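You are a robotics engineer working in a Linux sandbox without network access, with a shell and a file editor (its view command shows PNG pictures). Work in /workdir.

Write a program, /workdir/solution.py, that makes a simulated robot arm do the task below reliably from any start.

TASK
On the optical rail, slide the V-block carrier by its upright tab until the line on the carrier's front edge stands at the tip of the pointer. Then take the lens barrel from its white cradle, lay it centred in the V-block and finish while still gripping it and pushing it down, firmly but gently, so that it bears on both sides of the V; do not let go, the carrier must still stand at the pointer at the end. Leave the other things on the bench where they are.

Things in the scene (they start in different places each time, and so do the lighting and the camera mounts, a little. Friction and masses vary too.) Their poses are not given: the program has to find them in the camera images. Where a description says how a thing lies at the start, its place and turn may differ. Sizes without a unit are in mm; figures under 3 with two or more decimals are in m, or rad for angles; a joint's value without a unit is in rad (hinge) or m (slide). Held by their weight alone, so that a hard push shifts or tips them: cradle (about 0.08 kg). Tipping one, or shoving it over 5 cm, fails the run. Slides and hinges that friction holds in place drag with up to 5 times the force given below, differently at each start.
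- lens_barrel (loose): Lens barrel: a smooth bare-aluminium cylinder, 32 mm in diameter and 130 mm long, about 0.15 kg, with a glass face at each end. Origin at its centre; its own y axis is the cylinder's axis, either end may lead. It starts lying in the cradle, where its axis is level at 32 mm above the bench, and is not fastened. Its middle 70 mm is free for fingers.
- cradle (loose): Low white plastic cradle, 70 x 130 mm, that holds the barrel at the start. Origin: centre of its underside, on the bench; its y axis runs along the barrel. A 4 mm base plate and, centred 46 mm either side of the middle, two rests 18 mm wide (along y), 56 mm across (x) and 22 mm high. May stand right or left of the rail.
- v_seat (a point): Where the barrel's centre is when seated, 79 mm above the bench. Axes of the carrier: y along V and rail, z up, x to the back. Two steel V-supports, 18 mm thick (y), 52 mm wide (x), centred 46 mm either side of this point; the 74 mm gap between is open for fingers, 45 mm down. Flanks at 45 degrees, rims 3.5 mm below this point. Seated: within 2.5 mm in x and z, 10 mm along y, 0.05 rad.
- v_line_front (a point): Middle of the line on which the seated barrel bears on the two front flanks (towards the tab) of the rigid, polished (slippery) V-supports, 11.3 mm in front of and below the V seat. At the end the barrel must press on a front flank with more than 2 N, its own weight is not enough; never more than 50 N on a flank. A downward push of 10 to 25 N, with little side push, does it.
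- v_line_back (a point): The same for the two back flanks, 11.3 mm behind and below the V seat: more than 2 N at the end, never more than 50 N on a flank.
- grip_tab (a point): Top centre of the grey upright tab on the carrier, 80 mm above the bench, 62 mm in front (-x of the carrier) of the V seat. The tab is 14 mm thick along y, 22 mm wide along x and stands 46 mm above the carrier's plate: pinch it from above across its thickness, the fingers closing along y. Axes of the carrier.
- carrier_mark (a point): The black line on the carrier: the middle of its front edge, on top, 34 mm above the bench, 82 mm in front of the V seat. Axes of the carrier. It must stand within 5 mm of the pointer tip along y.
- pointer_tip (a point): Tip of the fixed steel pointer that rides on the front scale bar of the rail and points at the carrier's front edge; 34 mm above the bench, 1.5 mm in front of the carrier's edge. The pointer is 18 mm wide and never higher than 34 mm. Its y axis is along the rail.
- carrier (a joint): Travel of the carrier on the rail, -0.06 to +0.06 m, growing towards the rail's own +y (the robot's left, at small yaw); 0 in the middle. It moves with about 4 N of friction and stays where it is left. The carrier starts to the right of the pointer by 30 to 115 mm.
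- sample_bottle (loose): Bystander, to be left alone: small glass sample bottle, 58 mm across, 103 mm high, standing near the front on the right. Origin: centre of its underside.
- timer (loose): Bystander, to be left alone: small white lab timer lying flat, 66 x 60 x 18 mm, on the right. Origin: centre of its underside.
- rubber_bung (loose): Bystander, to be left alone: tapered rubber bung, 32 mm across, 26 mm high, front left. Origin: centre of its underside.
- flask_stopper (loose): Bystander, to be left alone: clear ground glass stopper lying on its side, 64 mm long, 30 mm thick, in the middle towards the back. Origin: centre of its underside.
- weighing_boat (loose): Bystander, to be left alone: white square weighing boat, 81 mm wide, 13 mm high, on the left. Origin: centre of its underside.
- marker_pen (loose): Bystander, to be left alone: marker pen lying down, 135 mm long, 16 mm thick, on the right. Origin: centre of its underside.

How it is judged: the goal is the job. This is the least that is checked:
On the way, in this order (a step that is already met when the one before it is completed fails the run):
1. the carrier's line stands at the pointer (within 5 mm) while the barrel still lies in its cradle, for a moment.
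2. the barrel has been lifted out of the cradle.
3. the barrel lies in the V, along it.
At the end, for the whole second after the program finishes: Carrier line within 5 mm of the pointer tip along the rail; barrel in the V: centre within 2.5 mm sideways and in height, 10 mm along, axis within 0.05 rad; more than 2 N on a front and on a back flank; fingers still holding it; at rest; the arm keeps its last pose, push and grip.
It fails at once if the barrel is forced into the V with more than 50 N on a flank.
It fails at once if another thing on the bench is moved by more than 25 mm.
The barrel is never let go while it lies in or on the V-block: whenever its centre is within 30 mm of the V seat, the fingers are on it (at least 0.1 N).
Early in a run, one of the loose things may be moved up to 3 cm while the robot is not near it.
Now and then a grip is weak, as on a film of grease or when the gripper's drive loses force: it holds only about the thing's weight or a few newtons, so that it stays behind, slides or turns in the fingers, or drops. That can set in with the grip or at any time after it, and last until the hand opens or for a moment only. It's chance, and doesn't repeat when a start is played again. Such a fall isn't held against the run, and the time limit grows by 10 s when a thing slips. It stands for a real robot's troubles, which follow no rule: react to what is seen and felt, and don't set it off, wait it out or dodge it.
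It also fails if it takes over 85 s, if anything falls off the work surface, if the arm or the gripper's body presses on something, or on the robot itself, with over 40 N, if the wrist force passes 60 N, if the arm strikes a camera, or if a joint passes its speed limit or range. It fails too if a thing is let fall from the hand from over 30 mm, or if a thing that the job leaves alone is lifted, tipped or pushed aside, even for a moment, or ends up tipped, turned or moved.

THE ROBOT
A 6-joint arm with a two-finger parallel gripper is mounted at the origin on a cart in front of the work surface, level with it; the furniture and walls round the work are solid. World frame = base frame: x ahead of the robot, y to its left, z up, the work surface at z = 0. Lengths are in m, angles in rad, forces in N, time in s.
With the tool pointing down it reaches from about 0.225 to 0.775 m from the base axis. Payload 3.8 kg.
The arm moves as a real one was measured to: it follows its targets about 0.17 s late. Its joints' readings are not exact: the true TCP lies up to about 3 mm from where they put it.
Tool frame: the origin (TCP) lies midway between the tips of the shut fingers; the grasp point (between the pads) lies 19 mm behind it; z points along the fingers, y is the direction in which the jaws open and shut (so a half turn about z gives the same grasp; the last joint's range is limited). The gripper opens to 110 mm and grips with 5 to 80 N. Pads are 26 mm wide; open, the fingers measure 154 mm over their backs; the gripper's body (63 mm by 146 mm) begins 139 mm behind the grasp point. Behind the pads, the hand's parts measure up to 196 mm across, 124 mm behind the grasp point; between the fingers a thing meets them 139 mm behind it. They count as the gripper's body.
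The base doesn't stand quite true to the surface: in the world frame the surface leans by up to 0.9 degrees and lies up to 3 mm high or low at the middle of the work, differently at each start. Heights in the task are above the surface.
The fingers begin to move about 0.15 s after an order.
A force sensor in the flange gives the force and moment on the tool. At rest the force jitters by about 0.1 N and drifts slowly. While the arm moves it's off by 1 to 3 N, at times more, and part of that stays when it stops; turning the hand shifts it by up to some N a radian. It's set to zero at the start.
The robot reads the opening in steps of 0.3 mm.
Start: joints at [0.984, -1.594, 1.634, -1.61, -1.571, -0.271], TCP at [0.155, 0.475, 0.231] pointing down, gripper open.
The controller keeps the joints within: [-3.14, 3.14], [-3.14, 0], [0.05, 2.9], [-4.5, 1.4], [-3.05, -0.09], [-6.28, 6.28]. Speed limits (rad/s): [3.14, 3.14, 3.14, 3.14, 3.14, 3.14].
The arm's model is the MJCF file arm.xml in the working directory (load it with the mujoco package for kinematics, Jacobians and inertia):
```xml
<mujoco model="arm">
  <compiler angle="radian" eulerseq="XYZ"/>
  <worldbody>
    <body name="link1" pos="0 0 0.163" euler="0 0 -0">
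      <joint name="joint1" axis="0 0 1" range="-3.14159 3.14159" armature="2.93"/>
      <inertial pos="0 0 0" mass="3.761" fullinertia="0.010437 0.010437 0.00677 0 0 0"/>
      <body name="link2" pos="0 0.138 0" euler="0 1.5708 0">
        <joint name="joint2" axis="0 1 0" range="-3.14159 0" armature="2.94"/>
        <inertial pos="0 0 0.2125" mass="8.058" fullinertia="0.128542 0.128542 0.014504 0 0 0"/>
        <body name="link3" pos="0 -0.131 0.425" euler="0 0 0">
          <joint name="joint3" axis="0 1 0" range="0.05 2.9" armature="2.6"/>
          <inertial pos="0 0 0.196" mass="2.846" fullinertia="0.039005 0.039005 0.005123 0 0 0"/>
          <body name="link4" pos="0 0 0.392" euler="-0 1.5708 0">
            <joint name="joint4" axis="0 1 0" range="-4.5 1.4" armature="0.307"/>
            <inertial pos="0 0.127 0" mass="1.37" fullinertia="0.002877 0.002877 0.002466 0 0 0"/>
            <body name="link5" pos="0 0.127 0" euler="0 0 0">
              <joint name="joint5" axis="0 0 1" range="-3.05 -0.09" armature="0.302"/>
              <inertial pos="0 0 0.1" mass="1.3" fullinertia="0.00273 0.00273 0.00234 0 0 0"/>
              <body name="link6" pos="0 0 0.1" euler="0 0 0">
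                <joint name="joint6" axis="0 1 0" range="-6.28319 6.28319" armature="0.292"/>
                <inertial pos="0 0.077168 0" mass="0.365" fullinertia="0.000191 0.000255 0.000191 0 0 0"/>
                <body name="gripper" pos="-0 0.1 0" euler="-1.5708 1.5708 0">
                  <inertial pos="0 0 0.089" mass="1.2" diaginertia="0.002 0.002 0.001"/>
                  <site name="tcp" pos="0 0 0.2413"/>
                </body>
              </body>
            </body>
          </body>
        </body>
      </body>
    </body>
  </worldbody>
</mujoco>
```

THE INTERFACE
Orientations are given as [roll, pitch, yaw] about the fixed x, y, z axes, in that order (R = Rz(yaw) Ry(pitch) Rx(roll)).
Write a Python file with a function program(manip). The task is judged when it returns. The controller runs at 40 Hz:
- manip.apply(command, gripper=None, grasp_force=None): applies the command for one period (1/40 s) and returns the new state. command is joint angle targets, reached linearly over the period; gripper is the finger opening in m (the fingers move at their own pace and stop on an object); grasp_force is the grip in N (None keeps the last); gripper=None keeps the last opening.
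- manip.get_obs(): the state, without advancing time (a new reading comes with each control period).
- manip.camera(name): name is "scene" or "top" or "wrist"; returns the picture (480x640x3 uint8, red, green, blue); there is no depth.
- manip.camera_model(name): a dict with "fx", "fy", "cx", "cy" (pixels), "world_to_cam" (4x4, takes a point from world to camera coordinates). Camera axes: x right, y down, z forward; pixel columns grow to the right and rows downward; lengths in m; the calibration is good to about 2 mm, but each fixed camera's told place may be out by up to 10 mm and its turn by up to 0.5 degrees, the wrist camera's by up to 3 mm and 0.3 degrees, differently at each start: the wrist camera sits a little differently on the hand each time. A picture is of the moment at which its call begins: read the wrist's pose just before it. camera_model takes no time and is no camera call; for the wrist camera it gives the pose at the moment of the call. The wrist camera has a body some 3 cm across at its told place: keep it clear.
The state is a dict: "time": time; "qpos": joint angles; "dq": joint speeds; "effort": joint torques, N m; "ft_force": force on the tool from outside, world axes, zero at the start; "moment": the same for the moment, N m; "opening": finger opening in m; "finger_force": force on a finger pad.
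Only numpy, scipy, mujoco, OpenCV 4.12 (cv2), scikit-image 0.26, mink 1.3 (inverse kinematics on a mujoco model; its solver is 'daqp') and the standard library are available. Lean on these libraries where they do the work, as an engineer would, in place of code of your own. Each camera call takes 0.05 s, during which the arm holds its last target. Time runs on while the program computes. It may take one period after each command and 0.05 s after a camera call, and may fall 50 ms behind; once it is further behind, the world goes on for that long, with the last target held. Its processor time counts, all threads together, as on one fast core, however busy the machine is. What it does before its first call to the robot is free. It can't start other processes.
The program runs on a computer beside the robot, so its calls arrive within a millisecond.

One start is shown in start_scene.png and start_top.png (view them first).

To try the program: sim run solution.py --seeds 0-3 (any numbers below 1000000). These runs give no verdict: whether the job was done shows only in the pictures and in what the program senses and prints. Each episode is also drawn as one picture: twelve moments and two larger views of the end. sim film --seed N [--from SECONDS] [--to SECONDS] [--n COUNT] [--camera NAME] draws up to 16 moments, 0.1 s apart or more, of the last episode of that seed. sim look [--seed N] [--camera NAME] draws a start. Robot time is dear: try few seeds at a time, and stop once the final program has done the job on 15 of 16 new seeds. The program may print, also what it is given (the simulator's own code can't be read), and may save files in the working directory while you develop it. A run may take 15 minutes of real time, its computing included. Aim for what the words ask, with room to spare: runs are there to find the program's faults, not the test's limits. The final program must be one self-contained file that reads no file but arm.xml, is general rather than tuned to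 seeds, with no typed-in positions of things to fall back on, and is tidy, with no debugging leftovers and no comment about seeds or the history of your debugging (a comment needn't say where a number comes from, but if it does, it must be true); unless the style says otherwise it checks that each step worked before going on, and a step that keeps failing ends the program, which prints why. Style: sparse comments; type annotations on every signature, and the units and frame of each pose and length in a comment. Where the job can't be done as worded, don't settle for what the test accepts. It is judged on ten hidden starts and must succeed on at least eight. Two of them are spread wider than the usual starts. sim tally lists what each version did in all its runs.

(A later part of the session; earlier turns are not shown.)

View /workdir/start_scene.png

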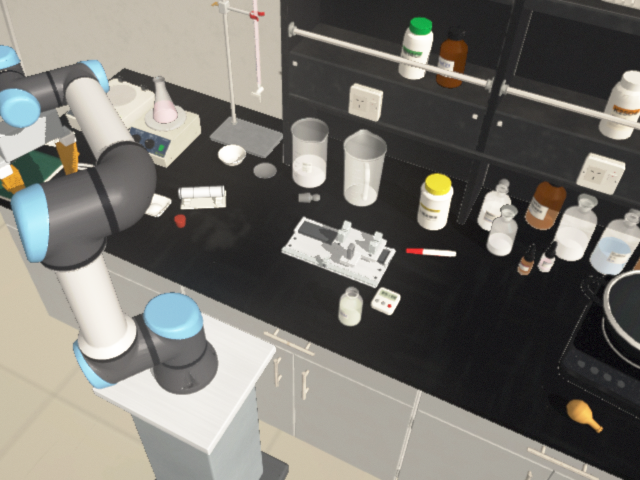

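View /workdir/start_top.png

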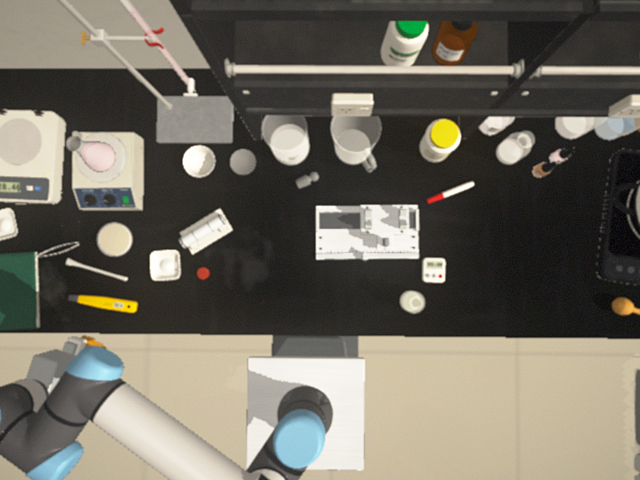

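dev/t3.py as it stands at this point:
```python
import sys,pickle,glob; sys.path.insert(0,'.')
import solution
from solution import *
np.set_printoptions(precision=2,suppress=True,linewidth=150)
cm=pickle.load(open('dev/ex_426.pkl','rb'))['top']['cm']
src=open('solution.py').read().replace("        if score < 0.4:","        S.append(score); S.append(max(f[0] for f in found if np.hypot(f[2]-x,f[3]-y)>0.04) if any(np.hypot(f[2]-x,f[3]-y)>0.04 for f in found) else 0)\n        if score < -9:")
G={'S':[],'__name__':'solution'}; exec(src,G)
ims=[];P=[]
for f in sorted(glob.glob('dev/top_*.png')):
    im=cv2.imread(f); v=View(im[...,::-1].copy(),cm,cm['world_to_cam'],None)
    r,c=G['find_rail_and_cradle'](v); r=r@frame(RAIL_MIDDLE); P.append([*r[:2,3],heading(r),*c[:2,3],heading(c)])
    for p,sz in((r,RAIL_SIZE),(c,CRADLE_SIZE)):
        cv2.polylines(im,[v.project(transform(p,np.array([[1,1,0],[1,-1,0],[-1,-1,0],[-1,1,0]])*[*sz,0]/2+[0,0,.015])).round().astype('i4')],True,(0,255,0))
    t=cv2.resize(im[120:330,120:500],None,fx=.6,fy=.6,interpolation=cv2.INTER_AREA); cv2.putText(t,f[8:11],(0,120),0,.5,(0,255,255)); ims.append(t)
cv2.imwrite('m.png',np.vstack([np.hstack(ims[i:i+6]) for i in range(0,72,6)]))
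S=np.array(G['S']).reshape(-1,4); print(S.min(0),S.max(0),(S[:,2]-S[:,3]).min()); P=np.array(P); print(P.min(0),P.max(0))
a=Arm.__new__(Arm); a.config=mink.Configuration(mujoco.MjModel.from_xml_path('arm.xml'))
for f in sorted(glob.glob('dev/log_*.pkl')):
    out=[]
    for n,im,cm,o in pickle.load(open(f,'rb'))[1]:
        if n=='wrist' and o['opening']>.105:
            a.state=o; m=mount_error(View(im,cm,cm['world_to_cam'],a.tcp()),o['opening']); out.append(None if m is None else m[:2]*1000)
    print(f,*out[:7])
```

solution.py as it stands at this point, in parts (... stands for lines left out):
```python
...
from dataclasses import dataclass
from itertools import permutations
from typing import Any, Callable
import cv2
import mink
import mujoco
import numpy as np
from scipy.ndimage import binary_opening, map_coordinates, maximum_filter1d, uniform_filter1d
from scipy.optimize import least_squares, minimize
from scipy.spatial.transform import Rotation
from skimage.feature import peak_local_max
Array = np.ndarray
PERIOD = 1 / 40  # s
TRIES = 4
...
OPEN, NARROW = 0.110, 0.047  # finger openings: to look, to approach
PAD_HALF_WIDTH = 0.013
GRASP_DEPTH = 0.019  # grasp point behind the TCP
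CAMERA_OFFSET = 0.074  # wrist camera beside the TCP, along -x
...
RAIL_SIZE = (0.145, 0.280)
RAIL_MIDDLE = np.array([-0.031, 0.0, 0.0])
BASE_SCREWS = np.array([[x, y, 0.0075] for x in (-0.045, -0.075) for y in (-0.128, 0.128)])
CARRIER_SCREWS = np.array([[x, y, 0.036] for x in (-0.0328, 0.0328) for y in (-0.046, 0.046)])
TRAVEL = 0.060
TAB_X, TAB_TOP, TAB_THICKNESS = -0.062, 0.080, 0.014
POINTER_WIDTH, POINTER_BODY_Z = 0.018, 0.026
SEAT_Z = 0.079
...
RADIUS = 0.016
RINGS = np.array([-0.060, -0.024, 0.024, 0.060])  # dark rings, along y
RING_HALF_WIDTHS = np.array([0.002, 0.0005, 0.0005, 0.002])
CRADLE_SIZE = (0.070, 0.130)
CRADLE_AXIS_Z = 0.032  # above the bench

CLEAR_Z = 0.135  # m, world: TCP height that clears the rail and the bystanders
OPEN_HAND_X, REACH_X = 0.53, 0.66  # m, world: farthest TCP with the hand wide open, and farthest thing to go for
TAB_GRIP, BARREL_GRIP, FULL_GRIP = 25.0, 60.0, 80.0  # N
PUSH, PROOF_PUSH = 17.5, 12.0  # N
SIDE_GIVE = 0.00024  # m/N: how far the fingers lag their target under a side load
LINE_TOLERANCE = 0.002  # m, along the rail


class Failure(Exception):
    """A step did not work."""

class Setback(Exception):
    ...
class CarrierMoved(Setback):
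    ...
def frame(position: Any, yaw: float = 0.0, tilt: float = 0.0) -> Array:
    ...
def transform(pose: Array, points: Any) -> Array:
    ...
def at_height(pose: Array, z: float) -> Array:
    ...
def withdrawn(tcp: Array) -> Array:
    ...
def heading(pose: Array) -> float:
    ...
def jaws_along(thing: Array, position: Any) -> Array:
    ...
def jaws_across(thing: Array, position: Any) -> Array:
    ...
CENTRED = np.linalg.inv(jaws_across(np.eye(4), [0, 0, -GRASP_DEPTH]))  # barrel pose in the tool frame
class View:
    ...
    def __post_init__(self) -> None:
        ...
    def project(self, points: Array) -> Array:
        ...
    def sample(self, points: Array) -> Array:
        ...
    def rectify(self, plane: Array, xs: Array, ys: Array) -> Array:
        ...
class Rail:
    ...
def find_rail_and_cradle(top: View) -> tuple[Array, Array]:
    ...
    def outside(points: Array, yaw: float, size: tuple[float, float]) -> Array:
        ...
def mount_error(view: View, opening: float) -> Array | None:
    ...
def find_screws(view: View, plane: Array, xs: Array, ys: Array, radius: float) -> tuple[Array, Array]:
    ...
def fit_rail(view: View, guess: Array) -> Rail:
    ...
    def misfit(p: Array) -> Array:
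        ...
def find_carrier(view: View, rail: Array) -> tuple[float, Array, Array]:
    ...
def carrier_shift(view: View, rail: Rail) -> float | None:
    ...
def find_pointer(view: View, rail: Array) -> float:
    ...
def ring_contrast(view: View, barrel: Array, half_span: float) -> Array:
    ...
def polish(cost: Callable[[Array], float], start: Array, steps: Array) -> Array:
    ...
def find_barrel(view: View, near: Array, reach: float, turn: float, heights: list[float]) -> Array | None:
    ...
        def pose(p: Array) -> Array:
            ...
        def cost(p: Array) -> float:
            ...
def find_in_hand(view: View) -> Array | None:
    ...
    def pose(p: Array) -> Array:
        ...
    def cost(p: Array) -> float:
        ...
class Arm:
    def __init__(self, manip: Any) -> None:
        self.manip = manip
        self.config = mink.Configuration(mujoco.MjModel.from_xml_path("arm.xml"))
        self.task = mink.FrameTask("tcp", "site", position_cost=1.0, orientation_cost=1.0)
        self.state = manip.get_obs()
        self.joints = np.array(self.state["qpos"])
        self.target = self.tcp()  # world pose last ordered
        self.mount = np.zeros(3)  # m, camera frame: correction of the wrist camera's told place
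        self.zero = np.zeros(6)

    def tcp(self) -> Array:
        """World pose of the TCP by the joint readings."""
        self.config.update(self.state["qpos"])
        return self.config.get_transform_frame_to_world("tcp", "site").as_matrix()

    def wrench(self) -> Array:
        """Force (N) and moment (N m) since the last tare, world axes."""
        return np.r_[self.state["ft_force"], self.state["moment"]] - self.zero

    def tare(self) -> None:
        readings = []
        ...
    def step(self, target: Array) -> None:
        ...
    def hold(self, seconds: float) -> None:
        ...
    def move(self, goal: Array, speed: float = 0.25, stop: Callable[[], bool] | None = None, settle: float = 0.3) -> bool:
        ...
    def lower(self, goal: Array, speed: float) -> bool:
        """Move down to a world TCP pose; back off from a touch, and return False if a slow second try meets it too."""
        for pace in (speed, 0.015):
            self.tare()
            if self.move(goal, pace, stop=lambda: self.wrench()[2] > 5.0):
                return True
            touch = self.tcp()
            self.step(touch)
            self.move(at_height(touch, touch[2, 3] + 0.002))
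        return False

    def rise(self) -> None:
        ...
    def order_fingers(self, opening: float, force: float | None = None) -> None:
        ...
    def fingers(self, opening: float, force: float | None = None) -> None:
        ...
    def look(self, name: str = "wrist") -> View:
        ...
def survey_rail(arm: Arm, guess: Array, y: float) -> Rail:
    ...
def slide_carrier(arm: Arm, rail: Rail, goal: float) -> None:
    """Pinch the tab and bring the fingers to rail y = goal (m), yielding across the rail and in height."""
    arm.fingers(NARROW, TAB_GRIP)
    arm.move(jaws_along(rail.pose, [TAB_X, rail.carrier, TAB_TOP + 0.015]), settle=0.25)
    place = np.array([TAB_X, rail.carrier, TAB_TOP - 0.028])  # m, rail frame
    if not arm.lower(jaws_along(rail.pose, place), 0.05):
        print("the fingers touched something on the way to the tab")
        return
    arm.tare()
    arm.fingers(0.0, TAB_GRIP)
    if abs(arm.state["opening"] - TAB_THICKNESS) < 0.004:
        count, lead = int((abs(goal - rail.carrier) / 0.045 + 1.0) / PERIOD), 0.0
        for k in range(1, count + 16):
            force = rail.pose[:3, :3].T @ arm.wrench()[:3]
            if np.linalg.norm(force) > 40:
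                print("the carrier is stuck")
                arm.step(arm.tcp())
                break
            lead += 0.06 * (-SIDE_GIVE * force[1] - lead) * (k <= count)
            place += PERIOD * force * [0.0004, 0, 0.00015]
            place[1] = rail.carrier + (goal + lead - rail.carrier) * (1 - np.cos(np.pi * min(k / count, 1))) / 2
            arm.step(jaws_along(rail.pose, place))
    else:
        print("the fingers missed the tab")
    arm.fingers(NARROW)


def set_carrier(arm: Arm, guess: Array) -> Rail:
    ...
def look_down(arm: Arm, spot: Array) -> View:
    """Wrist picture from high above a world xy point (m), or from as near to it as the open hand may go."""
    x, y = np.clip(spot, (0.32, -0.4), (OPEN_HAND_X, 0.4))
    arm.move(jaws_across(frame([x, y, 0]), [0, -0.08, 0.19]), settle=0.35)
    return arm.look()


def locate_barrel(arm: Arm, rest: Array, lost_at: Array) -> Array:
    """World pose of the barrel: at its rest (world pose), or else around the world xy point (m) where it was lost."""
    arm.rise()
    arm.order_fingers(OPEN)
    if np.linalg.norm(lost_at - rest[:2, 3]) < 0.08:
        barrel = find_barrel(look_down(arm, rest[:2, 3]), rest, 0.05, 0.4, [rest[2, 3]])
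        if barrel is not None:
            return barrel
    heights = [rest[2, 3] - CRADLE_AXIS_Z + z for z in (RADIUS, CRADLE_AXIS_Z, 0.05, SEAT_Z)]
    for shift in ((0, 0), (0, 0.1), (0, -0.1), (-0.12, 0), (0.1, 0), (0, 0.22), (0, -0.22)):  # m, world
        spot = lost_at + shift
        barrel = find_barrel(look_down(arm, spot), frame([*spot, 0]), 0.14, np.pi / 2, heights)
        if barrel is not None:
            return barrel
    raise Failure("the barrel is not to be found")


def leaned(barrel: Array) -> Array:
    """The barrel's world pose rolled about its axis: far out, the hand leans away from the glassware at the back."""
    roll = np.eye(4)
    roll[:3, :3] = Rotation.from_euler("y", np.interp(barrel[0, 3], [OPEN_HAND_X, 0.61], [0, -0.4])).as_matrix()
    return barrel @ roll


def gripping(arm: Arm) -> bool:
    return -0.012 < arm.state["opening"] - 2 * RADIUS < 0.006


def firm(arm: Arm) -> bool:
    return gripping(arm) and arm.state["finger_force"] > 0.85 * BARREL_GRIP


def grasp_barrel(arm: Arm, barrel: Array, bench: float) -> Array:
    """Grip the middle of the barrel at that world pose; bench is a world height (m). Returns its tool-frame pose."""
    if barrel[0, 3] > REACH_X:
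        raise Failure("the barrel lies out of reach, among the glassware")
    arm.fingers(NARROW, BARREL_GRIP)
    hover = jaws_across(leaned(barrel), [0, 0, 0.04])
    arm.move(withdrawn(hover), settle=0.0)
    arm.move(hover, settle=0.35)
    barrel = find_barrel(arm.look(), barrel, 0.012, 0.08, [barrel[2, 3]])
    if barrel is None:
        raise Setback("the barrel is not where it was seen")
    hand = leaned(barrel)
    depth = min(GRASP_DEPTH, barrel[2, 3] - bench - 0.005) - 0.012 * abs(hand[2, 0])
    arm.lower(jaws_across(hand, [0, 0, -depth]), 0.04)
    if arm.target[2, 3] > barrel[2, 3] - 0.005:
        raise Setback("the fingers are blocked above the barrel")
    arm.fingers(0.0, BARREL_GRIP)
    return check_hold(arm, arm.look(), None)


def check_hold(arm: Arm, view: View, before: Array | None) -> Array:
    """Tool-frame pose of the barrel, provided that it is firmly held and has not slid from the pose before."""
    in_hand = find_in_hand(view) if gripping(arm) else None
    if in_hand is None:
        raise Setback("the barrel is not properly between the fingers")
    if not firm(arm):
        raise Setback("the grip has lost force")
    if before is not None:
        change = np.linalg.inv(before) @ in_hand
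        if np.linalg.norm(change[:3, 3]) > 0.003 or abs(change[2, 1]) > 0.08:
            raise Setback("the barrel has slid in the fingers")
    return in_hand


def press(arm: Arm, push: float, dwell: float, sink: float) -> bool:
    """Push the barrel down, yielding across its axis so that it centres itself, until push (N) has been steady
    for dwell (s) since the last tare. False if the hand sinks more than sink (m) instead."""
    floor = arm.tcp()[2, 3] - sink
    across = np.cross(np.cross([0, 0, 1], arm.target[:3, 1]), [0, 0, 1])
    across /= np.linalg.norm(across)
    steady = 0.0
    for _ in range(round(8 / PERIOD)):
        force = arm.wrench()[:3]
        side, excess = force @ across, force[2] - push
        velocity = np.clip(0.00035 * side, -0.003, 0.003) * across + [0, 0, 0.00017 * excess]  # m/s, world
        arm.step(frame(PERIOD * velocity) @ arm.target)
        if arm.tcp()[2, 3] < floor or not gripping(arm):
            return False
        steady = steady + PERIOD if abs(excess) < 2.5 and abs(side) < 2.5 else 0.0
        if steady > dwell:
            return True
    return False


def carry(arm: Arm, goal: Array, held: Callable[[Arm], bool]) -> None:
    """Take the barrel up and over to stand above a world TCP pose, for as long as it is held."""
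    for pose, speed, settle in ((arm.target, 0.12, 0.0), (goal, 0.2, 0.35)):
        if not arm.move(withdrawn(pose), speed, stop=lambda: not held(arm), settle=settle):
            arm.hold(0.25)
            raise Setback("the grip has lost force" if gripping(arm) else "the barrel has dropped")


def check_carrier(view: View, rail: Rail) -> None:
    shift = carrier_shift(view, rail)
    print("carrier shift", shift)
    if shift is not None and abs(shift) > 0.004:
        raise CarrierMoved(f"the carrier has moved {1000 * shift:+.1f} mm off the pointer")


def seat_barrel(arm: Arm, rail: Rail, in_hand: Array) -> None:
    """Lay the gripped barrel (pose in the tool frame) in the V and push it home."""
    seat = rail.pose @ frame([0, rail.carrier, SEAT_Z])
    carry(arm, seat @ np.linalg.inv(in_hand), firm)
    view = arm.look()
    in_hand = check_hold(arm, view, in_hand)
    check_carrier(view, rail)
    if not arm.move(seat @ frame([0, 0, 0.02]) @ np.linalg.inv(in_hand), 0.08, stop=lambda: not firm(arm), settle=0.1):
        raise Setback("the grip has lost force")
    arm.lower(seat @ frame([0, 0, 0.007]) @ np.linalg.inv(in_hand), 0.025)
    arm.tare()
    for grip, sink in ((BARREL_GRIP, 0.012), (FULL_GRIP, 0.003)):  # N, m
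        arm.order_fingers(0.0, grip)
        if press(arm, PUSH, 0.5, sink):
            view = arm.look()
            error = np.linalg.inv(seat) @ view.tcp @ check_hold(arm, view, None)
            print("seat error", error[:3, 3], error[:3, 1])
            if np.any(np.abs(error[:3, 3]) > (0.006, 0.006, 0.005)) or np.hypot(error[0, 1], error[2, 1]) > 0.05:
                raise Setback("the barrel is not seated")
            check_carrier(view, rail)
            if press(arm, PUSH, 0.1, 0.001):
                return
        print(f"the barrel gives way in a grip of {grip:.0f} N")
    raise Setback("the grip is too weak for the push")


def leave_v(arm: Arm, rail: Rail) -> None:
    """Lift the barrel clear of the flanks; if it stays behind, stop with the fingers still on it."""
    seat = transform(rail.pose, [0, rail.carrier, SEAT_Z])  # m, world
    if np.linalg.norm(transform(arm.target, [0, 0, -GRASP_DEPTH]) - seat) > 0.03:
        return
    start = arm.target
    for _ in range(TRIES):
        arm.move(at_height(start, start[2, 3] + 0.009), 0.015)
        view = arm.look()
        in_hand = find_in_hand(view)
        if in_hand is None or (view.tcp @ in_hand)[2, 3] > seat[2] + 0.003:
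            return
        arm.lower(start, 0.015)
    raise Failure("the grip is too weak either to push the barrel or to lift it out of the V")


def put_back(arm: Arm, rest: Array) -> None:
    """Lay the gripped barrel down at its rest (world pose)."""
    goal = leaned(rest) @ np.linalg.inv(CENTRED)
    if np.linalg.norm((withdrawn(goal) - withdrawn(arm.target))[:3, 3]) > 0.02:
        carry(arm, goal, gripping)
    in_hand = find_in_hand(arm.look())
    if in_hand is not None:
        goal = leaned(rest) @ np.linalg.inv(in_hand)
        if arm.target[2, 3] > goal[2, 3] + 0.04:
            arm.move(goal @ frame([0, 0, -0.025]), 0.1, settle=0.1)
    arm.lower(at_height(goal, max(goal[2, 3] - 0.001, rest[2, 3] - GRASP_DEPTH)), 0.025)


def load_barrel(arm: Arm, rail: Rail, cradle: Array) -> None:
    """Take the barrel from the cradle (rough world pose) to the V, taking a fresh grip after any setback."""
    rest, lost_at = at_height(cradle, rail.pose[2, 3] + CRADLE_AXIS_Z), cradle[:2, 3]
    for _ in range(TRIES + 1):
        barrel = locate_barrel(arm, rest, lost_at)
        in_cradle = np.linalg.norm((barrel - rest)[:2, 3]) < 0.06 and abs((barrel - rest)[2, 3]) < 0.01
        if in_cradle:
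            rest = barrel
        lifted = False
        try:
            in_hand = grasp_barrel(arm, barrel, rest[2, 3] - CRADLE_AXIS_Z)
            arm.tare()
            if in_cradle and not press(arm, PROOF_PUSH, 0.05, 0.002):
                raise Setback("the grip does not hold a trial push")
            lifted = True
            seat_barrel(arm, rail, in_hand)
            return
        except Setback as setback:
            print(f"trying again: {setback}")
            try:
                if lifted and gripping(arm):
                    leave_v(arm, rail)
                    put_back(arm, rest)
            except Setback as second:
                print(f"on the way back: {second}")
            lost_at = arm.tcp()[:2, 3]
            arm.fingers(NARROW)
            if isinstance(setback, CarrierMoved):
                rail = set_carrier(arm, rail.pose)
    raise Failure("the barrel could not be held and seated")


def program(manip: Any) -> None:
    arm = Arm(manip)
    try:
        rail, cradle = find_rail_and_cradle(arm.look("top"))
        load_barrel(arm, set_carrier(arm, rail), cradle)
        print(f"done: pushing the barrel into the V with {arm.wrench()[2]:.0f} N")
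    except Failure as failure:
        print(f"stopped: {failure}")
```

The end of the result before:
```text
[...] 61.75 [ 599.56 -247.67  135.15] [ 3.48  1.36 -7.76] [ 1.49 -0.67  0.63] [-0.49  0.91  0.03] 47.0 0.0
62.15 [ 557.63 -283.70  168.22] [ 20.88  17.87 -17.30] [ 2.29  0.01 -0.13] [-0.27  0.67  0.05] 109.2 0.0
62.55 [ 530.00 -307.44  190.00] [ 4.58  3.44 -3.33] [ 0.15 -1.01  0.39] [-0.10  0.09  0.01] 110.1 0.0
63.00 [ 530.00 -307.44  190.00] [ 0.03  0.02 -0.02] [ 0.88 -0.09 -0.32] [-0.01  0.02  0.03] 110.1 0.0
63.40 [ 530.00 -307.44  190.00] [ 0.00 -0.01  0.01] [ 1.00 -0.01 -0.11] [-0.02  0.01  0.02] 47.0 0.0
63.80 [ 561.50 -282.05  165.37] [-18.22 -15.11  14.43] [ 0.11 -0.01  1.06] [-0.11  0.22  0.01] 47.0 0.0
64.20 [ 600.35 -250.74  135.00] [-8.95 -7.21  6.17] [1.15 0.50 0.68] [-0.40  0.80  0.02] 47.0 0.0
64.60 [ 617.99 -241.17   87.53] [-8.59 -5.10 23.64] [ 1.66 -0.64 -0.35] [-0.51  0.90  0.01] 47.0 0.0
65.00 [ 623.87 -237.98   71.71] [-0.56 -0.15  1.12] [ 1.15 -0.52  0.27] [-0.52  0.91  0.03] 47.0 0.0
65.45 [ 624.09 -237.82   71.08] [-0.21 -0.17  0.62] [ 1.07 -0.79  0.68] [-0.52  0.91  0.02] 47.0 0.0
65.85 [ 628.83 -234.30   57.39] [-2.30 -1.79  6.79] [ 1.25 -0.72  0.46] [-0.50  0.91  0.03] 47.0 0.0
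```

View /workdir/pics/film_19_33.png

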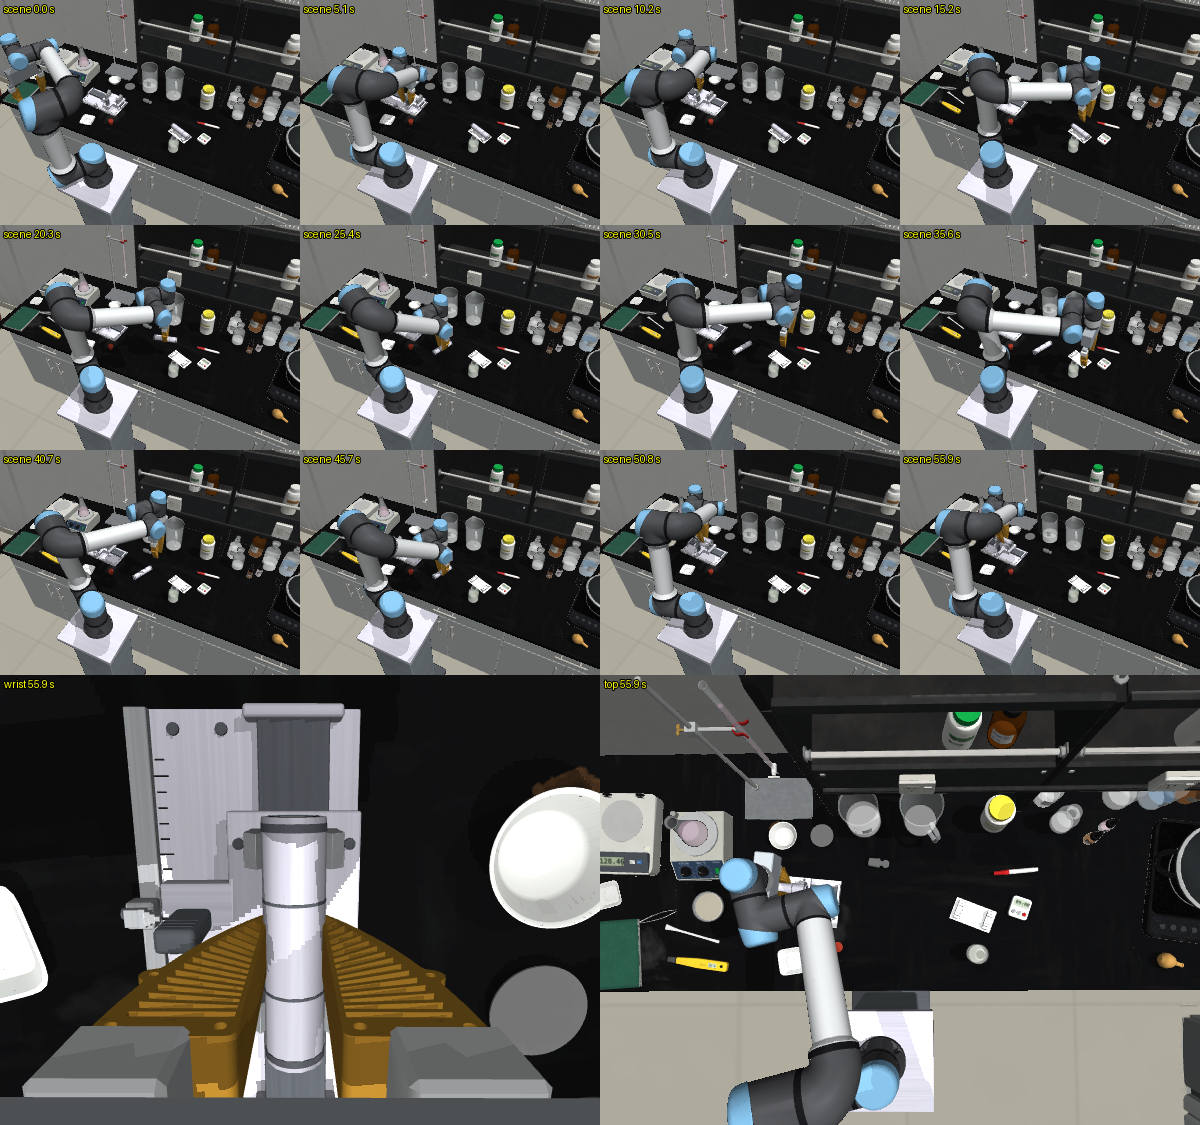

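```bash
cd /workdir; python3 - <<'E'
import pickle,glob,numpy as np
np.set_printoptions(precision=2,suppress=True)
for f in sorted(glob.glob('dev/log_*.pkl')):
    l=pickle.load(open(f,'rb'))[0]; q=np.array([x[0] for x in l]); v=np.abs(np.diff(q,axis=0))*40; i=np.unravel_index(v.argmax(),v.shape)
    print(f,v.max(0),'t=%.1f'%l[i[0]][3]['time'],q.min(0),q.max(0))
E
python3 - <<'E'
s=open('/workdir/solution.py').read()
old=s[s.index("def locate_barrel("):]
s=s.replace(old,'''def locate_barrel(arm: Arm, rest: Array, lost_at: Array) -> Array:
    """World pose of the barrel: at its rest (world pose), or else around the world xy point (m) where it was lost."""
    if np.linalg.norm(arm.target[:3, 3] - rest[:3, 3]) < 0.03:
        barrel = find_barrel(arm.look(), rest, 0.012, 0.08, [rest[2, 3]])
        if barrel is not None:
            return barrel
    arm.rise()
    arm.order_fingers(OPEN)
    if np.linalg.norm(lost_at - rest[:2, 3]) < 0.08:
        barrel = find_barrel(look_down(arm, rest[:2, 3]), rest, 0.05, 0.4, [rest[2, 3]])
        if barrel is not None:
            return barrel
    heights = [rest[2, 3] - CRADLE_AXIS_Z + z for z in (RADIUS, CRADLE_AXIS_Z, 0.05, SEAT_Z)]
    for shift in ((0, 0), (0, 0.1), (0, -0.1), (-0.12, 0), (0.1, 0), (0, 0.22), (0, -0.22)):  # m, world
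        spot = lost_at + shift
        barrel = find_barrel(look_down(arm, spot), frame([*spot, 0]), 0.14, np.pi / 2, heights)
        if barrel is not None:
            return barrel
    raise Failure("the barrel is not to be found")


def leaned(barrel: Array) -> Array:
    """The barrel's world pose rolled about its axis: far out, the hand leans away from the glassware at the back."""
    roll = np.eye(4)
    roll[:3, :3] = Rotation.from_euler("y", np.interp(barrel[0, 3], [OPEN_HAND_X, 0.61], [0, -0.4])).as_matrix()
    return barrel @ roll


def grasp_pose(barrel: Array, bench: float) -> Array:
    """World TCP pose on the barrel (world pose) with the fingertips clear of the bench (world height, m)."""
    hand = leaned(barrel)
    depth = min(GRASP_DEPTH, barrel[2, 3] - bench - 0.005) - 0.012 * abs(hand[2, 0])
    return jaws_across(hand, [0, 0, -depth])


def gripping(arm: Arm) -> bool:
    return -0.012 < arm.state["opening"] - 2 * RADIUS < 0.006


def firm(arm: Arm) -> bool:
    return gripping(arm) and arm.state["finger_force"] > 0.85 * BARREL_GRIP


def check_hold(arm: Arm, view: View, before: Array | None) -> Array:
    """Tool-frame pose of the barrel, provided that it is firmly held and has not slid from the pose before."""
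    if not gripping(arm):
        raise Setback("the barrel is not in the hand")
    if not firm(arm):
        raise Setback("the grip has lost force")
    in_hand = find_in_hand(view)
    if in_hand is None:
        raise Setback("the barrel is not properly between the fingers")
    change = np.linalg.inv(in_hand if before is None else before) @ in_hand
    if np.linalg.norm(change[:3, 3]) > 0.003 or abs(change[2, 1]) > 0.08:
        raise Setback("the barrel has slid in the fingers")
    return in_hand


def check_carrier(view: View, rail: Rail) -> None:
    shift = carrier_shift(view, rail)
    if shift is None:
        print("the carrier's screws are hidden in this view")
    elif abs(shift) > 0.004:
        raise CarrierMoved(f"the carrier has moved {1000 * shift:+.1f} mm off the pointer")


def grasp_barrel(arm: Arm, barrel: Array, bench: float, speed: float) -> Array:
    """Grip the middle of the barrel (world pose), coming down at speed (m/s) towards the bench (world height, m).
    Returns its pose in the tool frame."""
    if barrel[0, 3] > REACH_X:
        raise Failure("the barrel lies out of reach, among the glassware")
    arm.fingers(NARROW, BARREL_GRIP)
    if np.linalg.norm(arm.target[:3, 3] - barrel[:3, 3]) > 0.03:
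        hover = jaws_across(leaned(barrel), [0, 0, 0.04])
        arm.move(withdrawn(hover), settle=0.0)
        arm.move(hover, settle=0.35)
        barrel = find_barrel(arm.look(), barrel, 0.012, 0.08, [barrel[2, 3]])
        if barrel is None:
            raise Setback("the barrel is not where it was seen")
    arm.lower(grasp_pose(barrel, bench), speed)
    if arm.target[2, 3] > barrel[2, 3] - 0.005:
        raise Setback("the fingers are blocked above the barrel")
    arm.fingers(0.0, BARREL_GRIP)
    return check_hold(arm, arm.look(), None)


def press(arm: Arm, push: float, dwell: float, sink: float) -> bool:
    """Push the barrel down, yielding sideways so that it centres itself, until the force since the last tare has
    been steady at push (N) for dwell (s). False if the hand sinks more than sink (m) instead."""
    floor = arm.tcp()[2, 3] - sink
    steady = 0.0
    for _ in range(round(9 / PERIOD)):
        excess = arm.force() - [0, 0, push]
        arm.step(frame(PERIOD * np.clip(excess * PRESS_GAINS, -0.003, 0.003)) @ arm.target)
        if arm.tcp()[2, 3] < floor or not gripping(arm):
            return False
        steady = steady + PERIOD if abs(excess[2]) < 2.5 and np.hypot(*excess[:2]) < 3.0 else 0.0
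        if steady > dwell:
            return True
    return False


def carry(arm: Arm, goal: Array, in_hand: Array, speed: float, settle: float) -> None:
    """Move to a world TCP pose with the barrel (tool-frame pose); if the grip falters, brake and check the hold."""
    for _ in range(TRIES):
        if arm.move(goal, speed, stop=lambda: not firm(arm), settle=settle):
            return
        print("the grip falters")
        arm.hold(0.25)
        check_hold(arm, arm.look(), in_hand)
    raise Setback("the grip keeps faltering")


def seat_barrel(arm: Arm, rail: Rail, in_hand: Array) -> None:
    """Lay the gripped barrel (tool-frame pose) in the V and push it home."""
    seat = rail.pose @ frame([0, rail.carrier, SEAT_Z])
    carry(arm, withdrawn(arm.target), in_hand, 0.12, 0.0)
    carry(arm, withdrawn(seat @ np.linalg.inv(in_hand)), in_hand, 0.2, 0.35)
    view = arm.look()
    in_hand = check_hold(arm, view, in_hand)
    check_carrier(view, rail)
    carry(arm, seat @ frame([0, 0, 0.02]) @ np.linalg.inv(in_hand), in_hand, 0.08, 0.1)
    arm.lower(seat @ frame([0, 0, 0.007]) @ np.linalg.inv(in_hand), 0.025)
    arm.tare()
    for grip, sink in ((BARREL_GRIP, 0.012), (FULL_GRIP, 0.003)):  # N, m
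        arm.order_fingers(0.0, grip)
        if press(arm, PUSH, 0.5, sink):
            view = arm.look()
            error = np.linalg.inv(seat) @ view.tcp @ check_hold(arm, view, None)  # barrel pose in the seat's frame
            if np.any(np.abs(error[:3, 3]) > (0.006, 0.006, 0.005)) or np.hypot(error[0, 1], error[2, 1]) > 0.05:
                raise Setback("the barrel is not seated")
            check_carrier(view, rail)
            if press(arm, PUSH, 0.1, 0.001):
                print(f"seated, {1000 * error[1, 3]:+.1f} mm off centre, pushing with {arm.force()[2]:.1f} N "
                      f"down and {np.hypot(*arm.force()[:2]):.1f} N sideways")
                return
        print(f"the barrel gives way in a grip of {grip:.0f} N")
    raise Setback("the grip is too weak for the push")


def leave_v(arm: Arm, rail: Rail) -> None:
    """If the barrel is in the V, lift it off the flanks; if it stays behind, stop with the fingers still on it."""
    seat = transform(rail.pose, [0, rail.carrier, SEAT_Z])  # m, world
    start = arm.target
    if np.linalg.norm(transform(start, CENTRED[:3, 3]) - seat) > 0.03:
        return
    for _ in range(TRIES):
        arm.move(at_height(start, start[2, 3] + 0.011), 0.015)
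        view = arm.look()
        in_hand = find_in_hand(view)
        if in_hand is None or (view.tcp @ in_hand)[2, 3] > seat[2] + 0.004:
            return
        arm.lower(start, 0.015)
    raise Failure("the grip is too weak either to push the barrel or to lift it out of the V")


def put_back(arm: Arm, rest: Array) -> None:
    """Lay the gripped barrel down at its rest (world pose), unless it drops on the way."""
    lowest = grasp_pose(rest, rest[2, 3] - CRADLE_AXIS_Z)
    if np.linalg.norm((withdrawn(lowest) - withdrawn(arm.target))[:3, 3]) > 0.02:
        for pose, speed, settle in ((arm.target, 0.12, 0.0), (lowest, 0.2, 0.35)):
            if not arm.move(withdrawn(pose), speed, stop=lambda: not gripping(arm), settle=settle):
                print("the barrel has dropped")
                arm.hold(0.25)
                return
    goal, in_hand = lowest, find_in_hand(arm.look())
    if in_hand is not None:
        goal = leaned(rest) @ np.linalg.inv(in_hand)
        if arm.target[2, 3] > goal[2, 3] + 0.04:
            arm.move(goal @ frame([0, 0, -0.02]), 0.1, settle=0.1)
    arm.lower(at_height(goal, max(goal[2, 3] + 0.001, lowest[2, 3])), 0.02)


def load_barrel(arm: Arm, rail: Rail, cradle: Array) -> None:
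    """Take the barrel from the cradle (rough world pose) to the V, with a fresh grip after any setback."""
    rest, lost_at = at_height(cradle, rail.pose[2, 3] + CRADLE_AXIS_Z), cradle[:2, 3]
    for _ in range(TRIES + 1):
        barrel = locate_barrel(arm, rest, lost_at)
        in_cradle = np.linalg.norm((barrel - rest)[:2, 3]) < 0.06 and abs((barrel - rest)[2, 3]) < 0.011
        if in_cradle:
            rest = barrel
        lifted = False
        try:
            in_hand = grasp_barrel(arm, barrel, rest[2, 3] - CRADLE_AXIS_Z, 0.04 if in_cradle else 0.015)
            arm.tare()
            if in_cradle and not press(arm, PROOF_PUSH, 0.05, 0.002):
                raise Setback("the grip does not hold a trial push")
            lifted = True
            seat_barrel(arm, rail, in_hand)
            return
        except Setback as setback:
            print(f"trying again: {setback}")
            if lifted and gripping(arm):
                leave_v(arm, rail)
                put_back(arm, rest)
            lost_at = arm.tcp()[:2, 3]
            arm.fingers(NARROW)
            if isinstance(setback, CarrierMoved):
                rail = set_carrier(arm, rail.pose)
    raise Failure("the barrel could not be held and seated")


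def program(manip: Any) -> None:
    arm = Arm(manip)
    try:
        rail, cradle = find_rail_and_cradle(arm.look("top"))
        arm.move(frame([0.15, -0.1, 0]) @ arm.target, settle=0.0)  # m, world: so as to pass well clear of the base
        load_barrel(arm, set_carrier(arm, rail), cradle)
    except Failure as failure:
        print(f"stopped: {failure}")
''')
old=s[s.index("    def wrench("):s.index("    def step(")]
s=s.replace(old,'''    def force(self) -> Array:
        """Force on the tool since the last tare (N, world axes)."""
        return np.array(self.state["ft_force"]) - self.zero

    def tare(self) -> None:
        readings = []
        for _ in range(6):
            self.hold(PERIOD)
            readings.append(self.state["ft_force"])
        self.zero = np.mean(readings, axis=0)

''')
s=s.replace("self.zero = np.zeros(6)","self.zero = np.zeros(3)  # N, world axes").replace("self.wrench()[2]","self.force()[2]").replace("arm.wrench()[:3]","arm.force()")
s=s.replace("for pace in (speed, 0.015)","for pace in (speed, 0.01)")
s=s.replace("SIDE_GIVE =","PRESS_GAINS = np.array([0.00035, 0.00035, 0.00017])  # (m/s)/N, world axes\nSLIDE_GAINS = np.array([0.0004, 0.0, 0.00015])  # (m/s)/N, rail axes\nSIDE_GIVE =").replace("force * [0.0004, 0, 0.00015]","force * SLIDE_GAINS")
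open('/workdir/solution.py','w').write(s)
E
grep -n wrench solution.py; cat solution.py dev/rec.py > dev/run.py; sim run dev/run.py --seeds 40-45 | grep -v drawn
```

```text
dev/log_05717.pkl [0.91 0.42 0.45 0.55 0.02 1.83] t=12.6 [-0.88 -1.76  1.58 -2.14 -1.57 -2.39] [ 0.98 -1.27  2.12 -1.61 -1.55  0.19]
dev/log_21178.pkl [1.46 0.59 0.52 0.56 0.01 1.15] t=1.5 [-0.74 -2.04  1.55 -2.12 -1.57 -1.94] [ 0.98 -1.19  2.1  -1.61 -1.56 -0.27]
dev/log_21568.pkl [1.07 0.35 0.46 0.53 0.02 2.27] t=10.9 [-0.91 -1.75  1.63 -2.19 -1.58 -1.96] [ 0.98 -1.38  2.08 -1.61 -1.57  0.23]
dev/log_24756.pkl [1.3  0.55 0.43 0.53 0.01 0.72] t=1.8 [-0.84 -2.09  1.62 -2.15 -1.57 -2.29] [ 0.98 -1.23  2.12 -1.58 -1.57 -0.27]
dev/log_27127.pkl [0.85 0.28 0.34 0.51 0.01 2.09] t=12.6 [-0.85 -1.67  1.57 -2.2  -1.58 -2.47] [ 0.98 -1.27  2.01 -1.61 -1.57  0.45]
dev/log_27194.pkl [0.84 0.56 1.02 1.33 0.7  2.06] t=11.8 [-0.62 -1.71  1.52 -2.66 -1.58 -2.28] [ 0.98 -1.29  2.14 -1.61 -1.3   0.28]
dev/log_50576.pkl [1.28 0.6  0.45 0.52 0.   0.45] t=1.4 [-0.67 -1.93  1.63 -2.07 -1.57 -0.59] [ 0.98 -1.28  2.02 -1.61 -1.57 -0.27]
dev/log_57450.pkl [1.19 0.54 0.41 0.54 0.02 0.76] t=1.8 [-0.78 -2.03  1.58 -2.25 -1.58 -2.19] [ 0.98 -1.19  2.08 -1.6  -1.55 -0.27]
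dev/log_61584.pkl [1.08 0.39 0.42 0.54 0.01 1.03] t=1.6 [-0.56 -1.93  1.63 -2.19 -1.57 -2.21] [ 0.98 -1.35  2.04 -1.61 -1.57 -0.23]
dev/log_72069.pkl [0.87 0.64 0.74 0.75 0.02 1.88] t=12.2 [-1.13 -1.75  1.33 -2.25 -1.59 -3.12] [ 0.98 -1.24  2.26 -1.61 -1.57  0.43]
dev/log_93019.pkl [0.86 0.29 0.41 0.5  0.04 1.82] t=12.3 [-0.9  -1.67  1.54 -2.19 -1.58 -2.36] [ 0.98 -1.24  2.   -1.61 -1.57  0.29]
dev/log_96866.pkl [0.78 0.4  0.68 0.83 0.85 1.85] t=11.7 [-0.81 -1.62  1.42 -2.38 -1.58 -2.86] [ 0.98 -1.16  1.96 -1.61 -1.18  0.45]
dev/log_99403.pkl [0.81 0.49 1.02 1.2  0.79 1.75] t=12.4 [-0.84 -1.67  1.42 -2.55 -1.58 -2.51] [ 0.98 -1.18  1.97 -1.61 -1.25  0.14]
seed 40: ran (31.22 s, 0.3 s of it while the program computed)
  peaks (forces smoothed over 0.04 s; joint_speed as a share of its limit): {'wrist_N': 15.69, 'joint_speed': 0.62}
  printed:
    [10.8] the line stands -0.0 mm from the pointer
    [29.9] seated, +0.4 mm off centre, pushing with 16.6 N down and 0.8 N sideways
    [29.9] dev/log_94499.pkl
seed 41: ran (39.58 s, 0.28 s of it while the program computed)
  peaks (forces smoothed over 0.04 s; joint_speed as a share of its limit): {'wrist_N': 15.25, 'joint_speed': 0.33}
  printed:
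    [12.9] the line stands -1.0 mm from the pointer
    [21.1] trying again: the grip does not hold a trial push
    [26.3] trying again: the grip does not hold a trial push
    [38.3] seated, -0.8 mm off centre, pushing with 16.5 N down and 0.7 N sideways
    [38.3] dev/log_72956.pkl
seed 42: ran (33.12 s, 0.28 s of it while the program computed)
  peaks (forces smoothed over 0.04 s; joint_speed as a share of its limit): {'wrist_N': 14.36, 'joint_speed': 0.35}
  printed:
    [13.1] the line stands +0.0 mm from the pointer
    [31.8] seated, +0.6 mm off centre, pushing with 16.5 N down and 0.6 N sideways
    [31.8] dev/log_45559.pkl
seed 43: ran (31.57 s, 0.28 s of it while the program computed)
  peaks (forces smoothed over 0.04 s; joint_speed as a share of its limit): {'wrist_N': 14.95, 'joint_speed': 0.42}
  printed:
    [12.3] the line stands -0.8 mm from the pointer
    [30.3] seated, -0.2 mm off centre, pushing with 16.4 N down and 0.6 N sideways
    [30.3] dev/log_17348.pkl
seed 44: ran (31.66 s, 0.28 s of it while the program computed)
  peaks (forces smoothed over 0.04 s; joint_speed as a share of its limit): {'wrist_N': 15.63, 'joint_speed': 0.33}
  printed:
    [12.8] the line stands -1.3 mm from the pointer
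    [30.4] seated, +0.2 mm off centre, pushing with 16.6 N down and 0.4 N sideways
    [30.4] dev/log_43235.pkl
seed 45: ran (34.44 s, 0.29 s of it while the program computed)
  peaks (forces smoothed over 0.04 s; joint_speed as a share of its limit): {'wrist_N': 14.78, 'joint_speed': 0.32}
  printed:
    [12.0] the line stands -0.3 mm from the pointer
    [20.6] trying again: the grip does not hold a trial push
    [33.1] seated, -0.5 mm off centre, pushing with 16.2 N down and 0.6 N sideways
    [33.1] dev/log_61541.pkl
6 run
```

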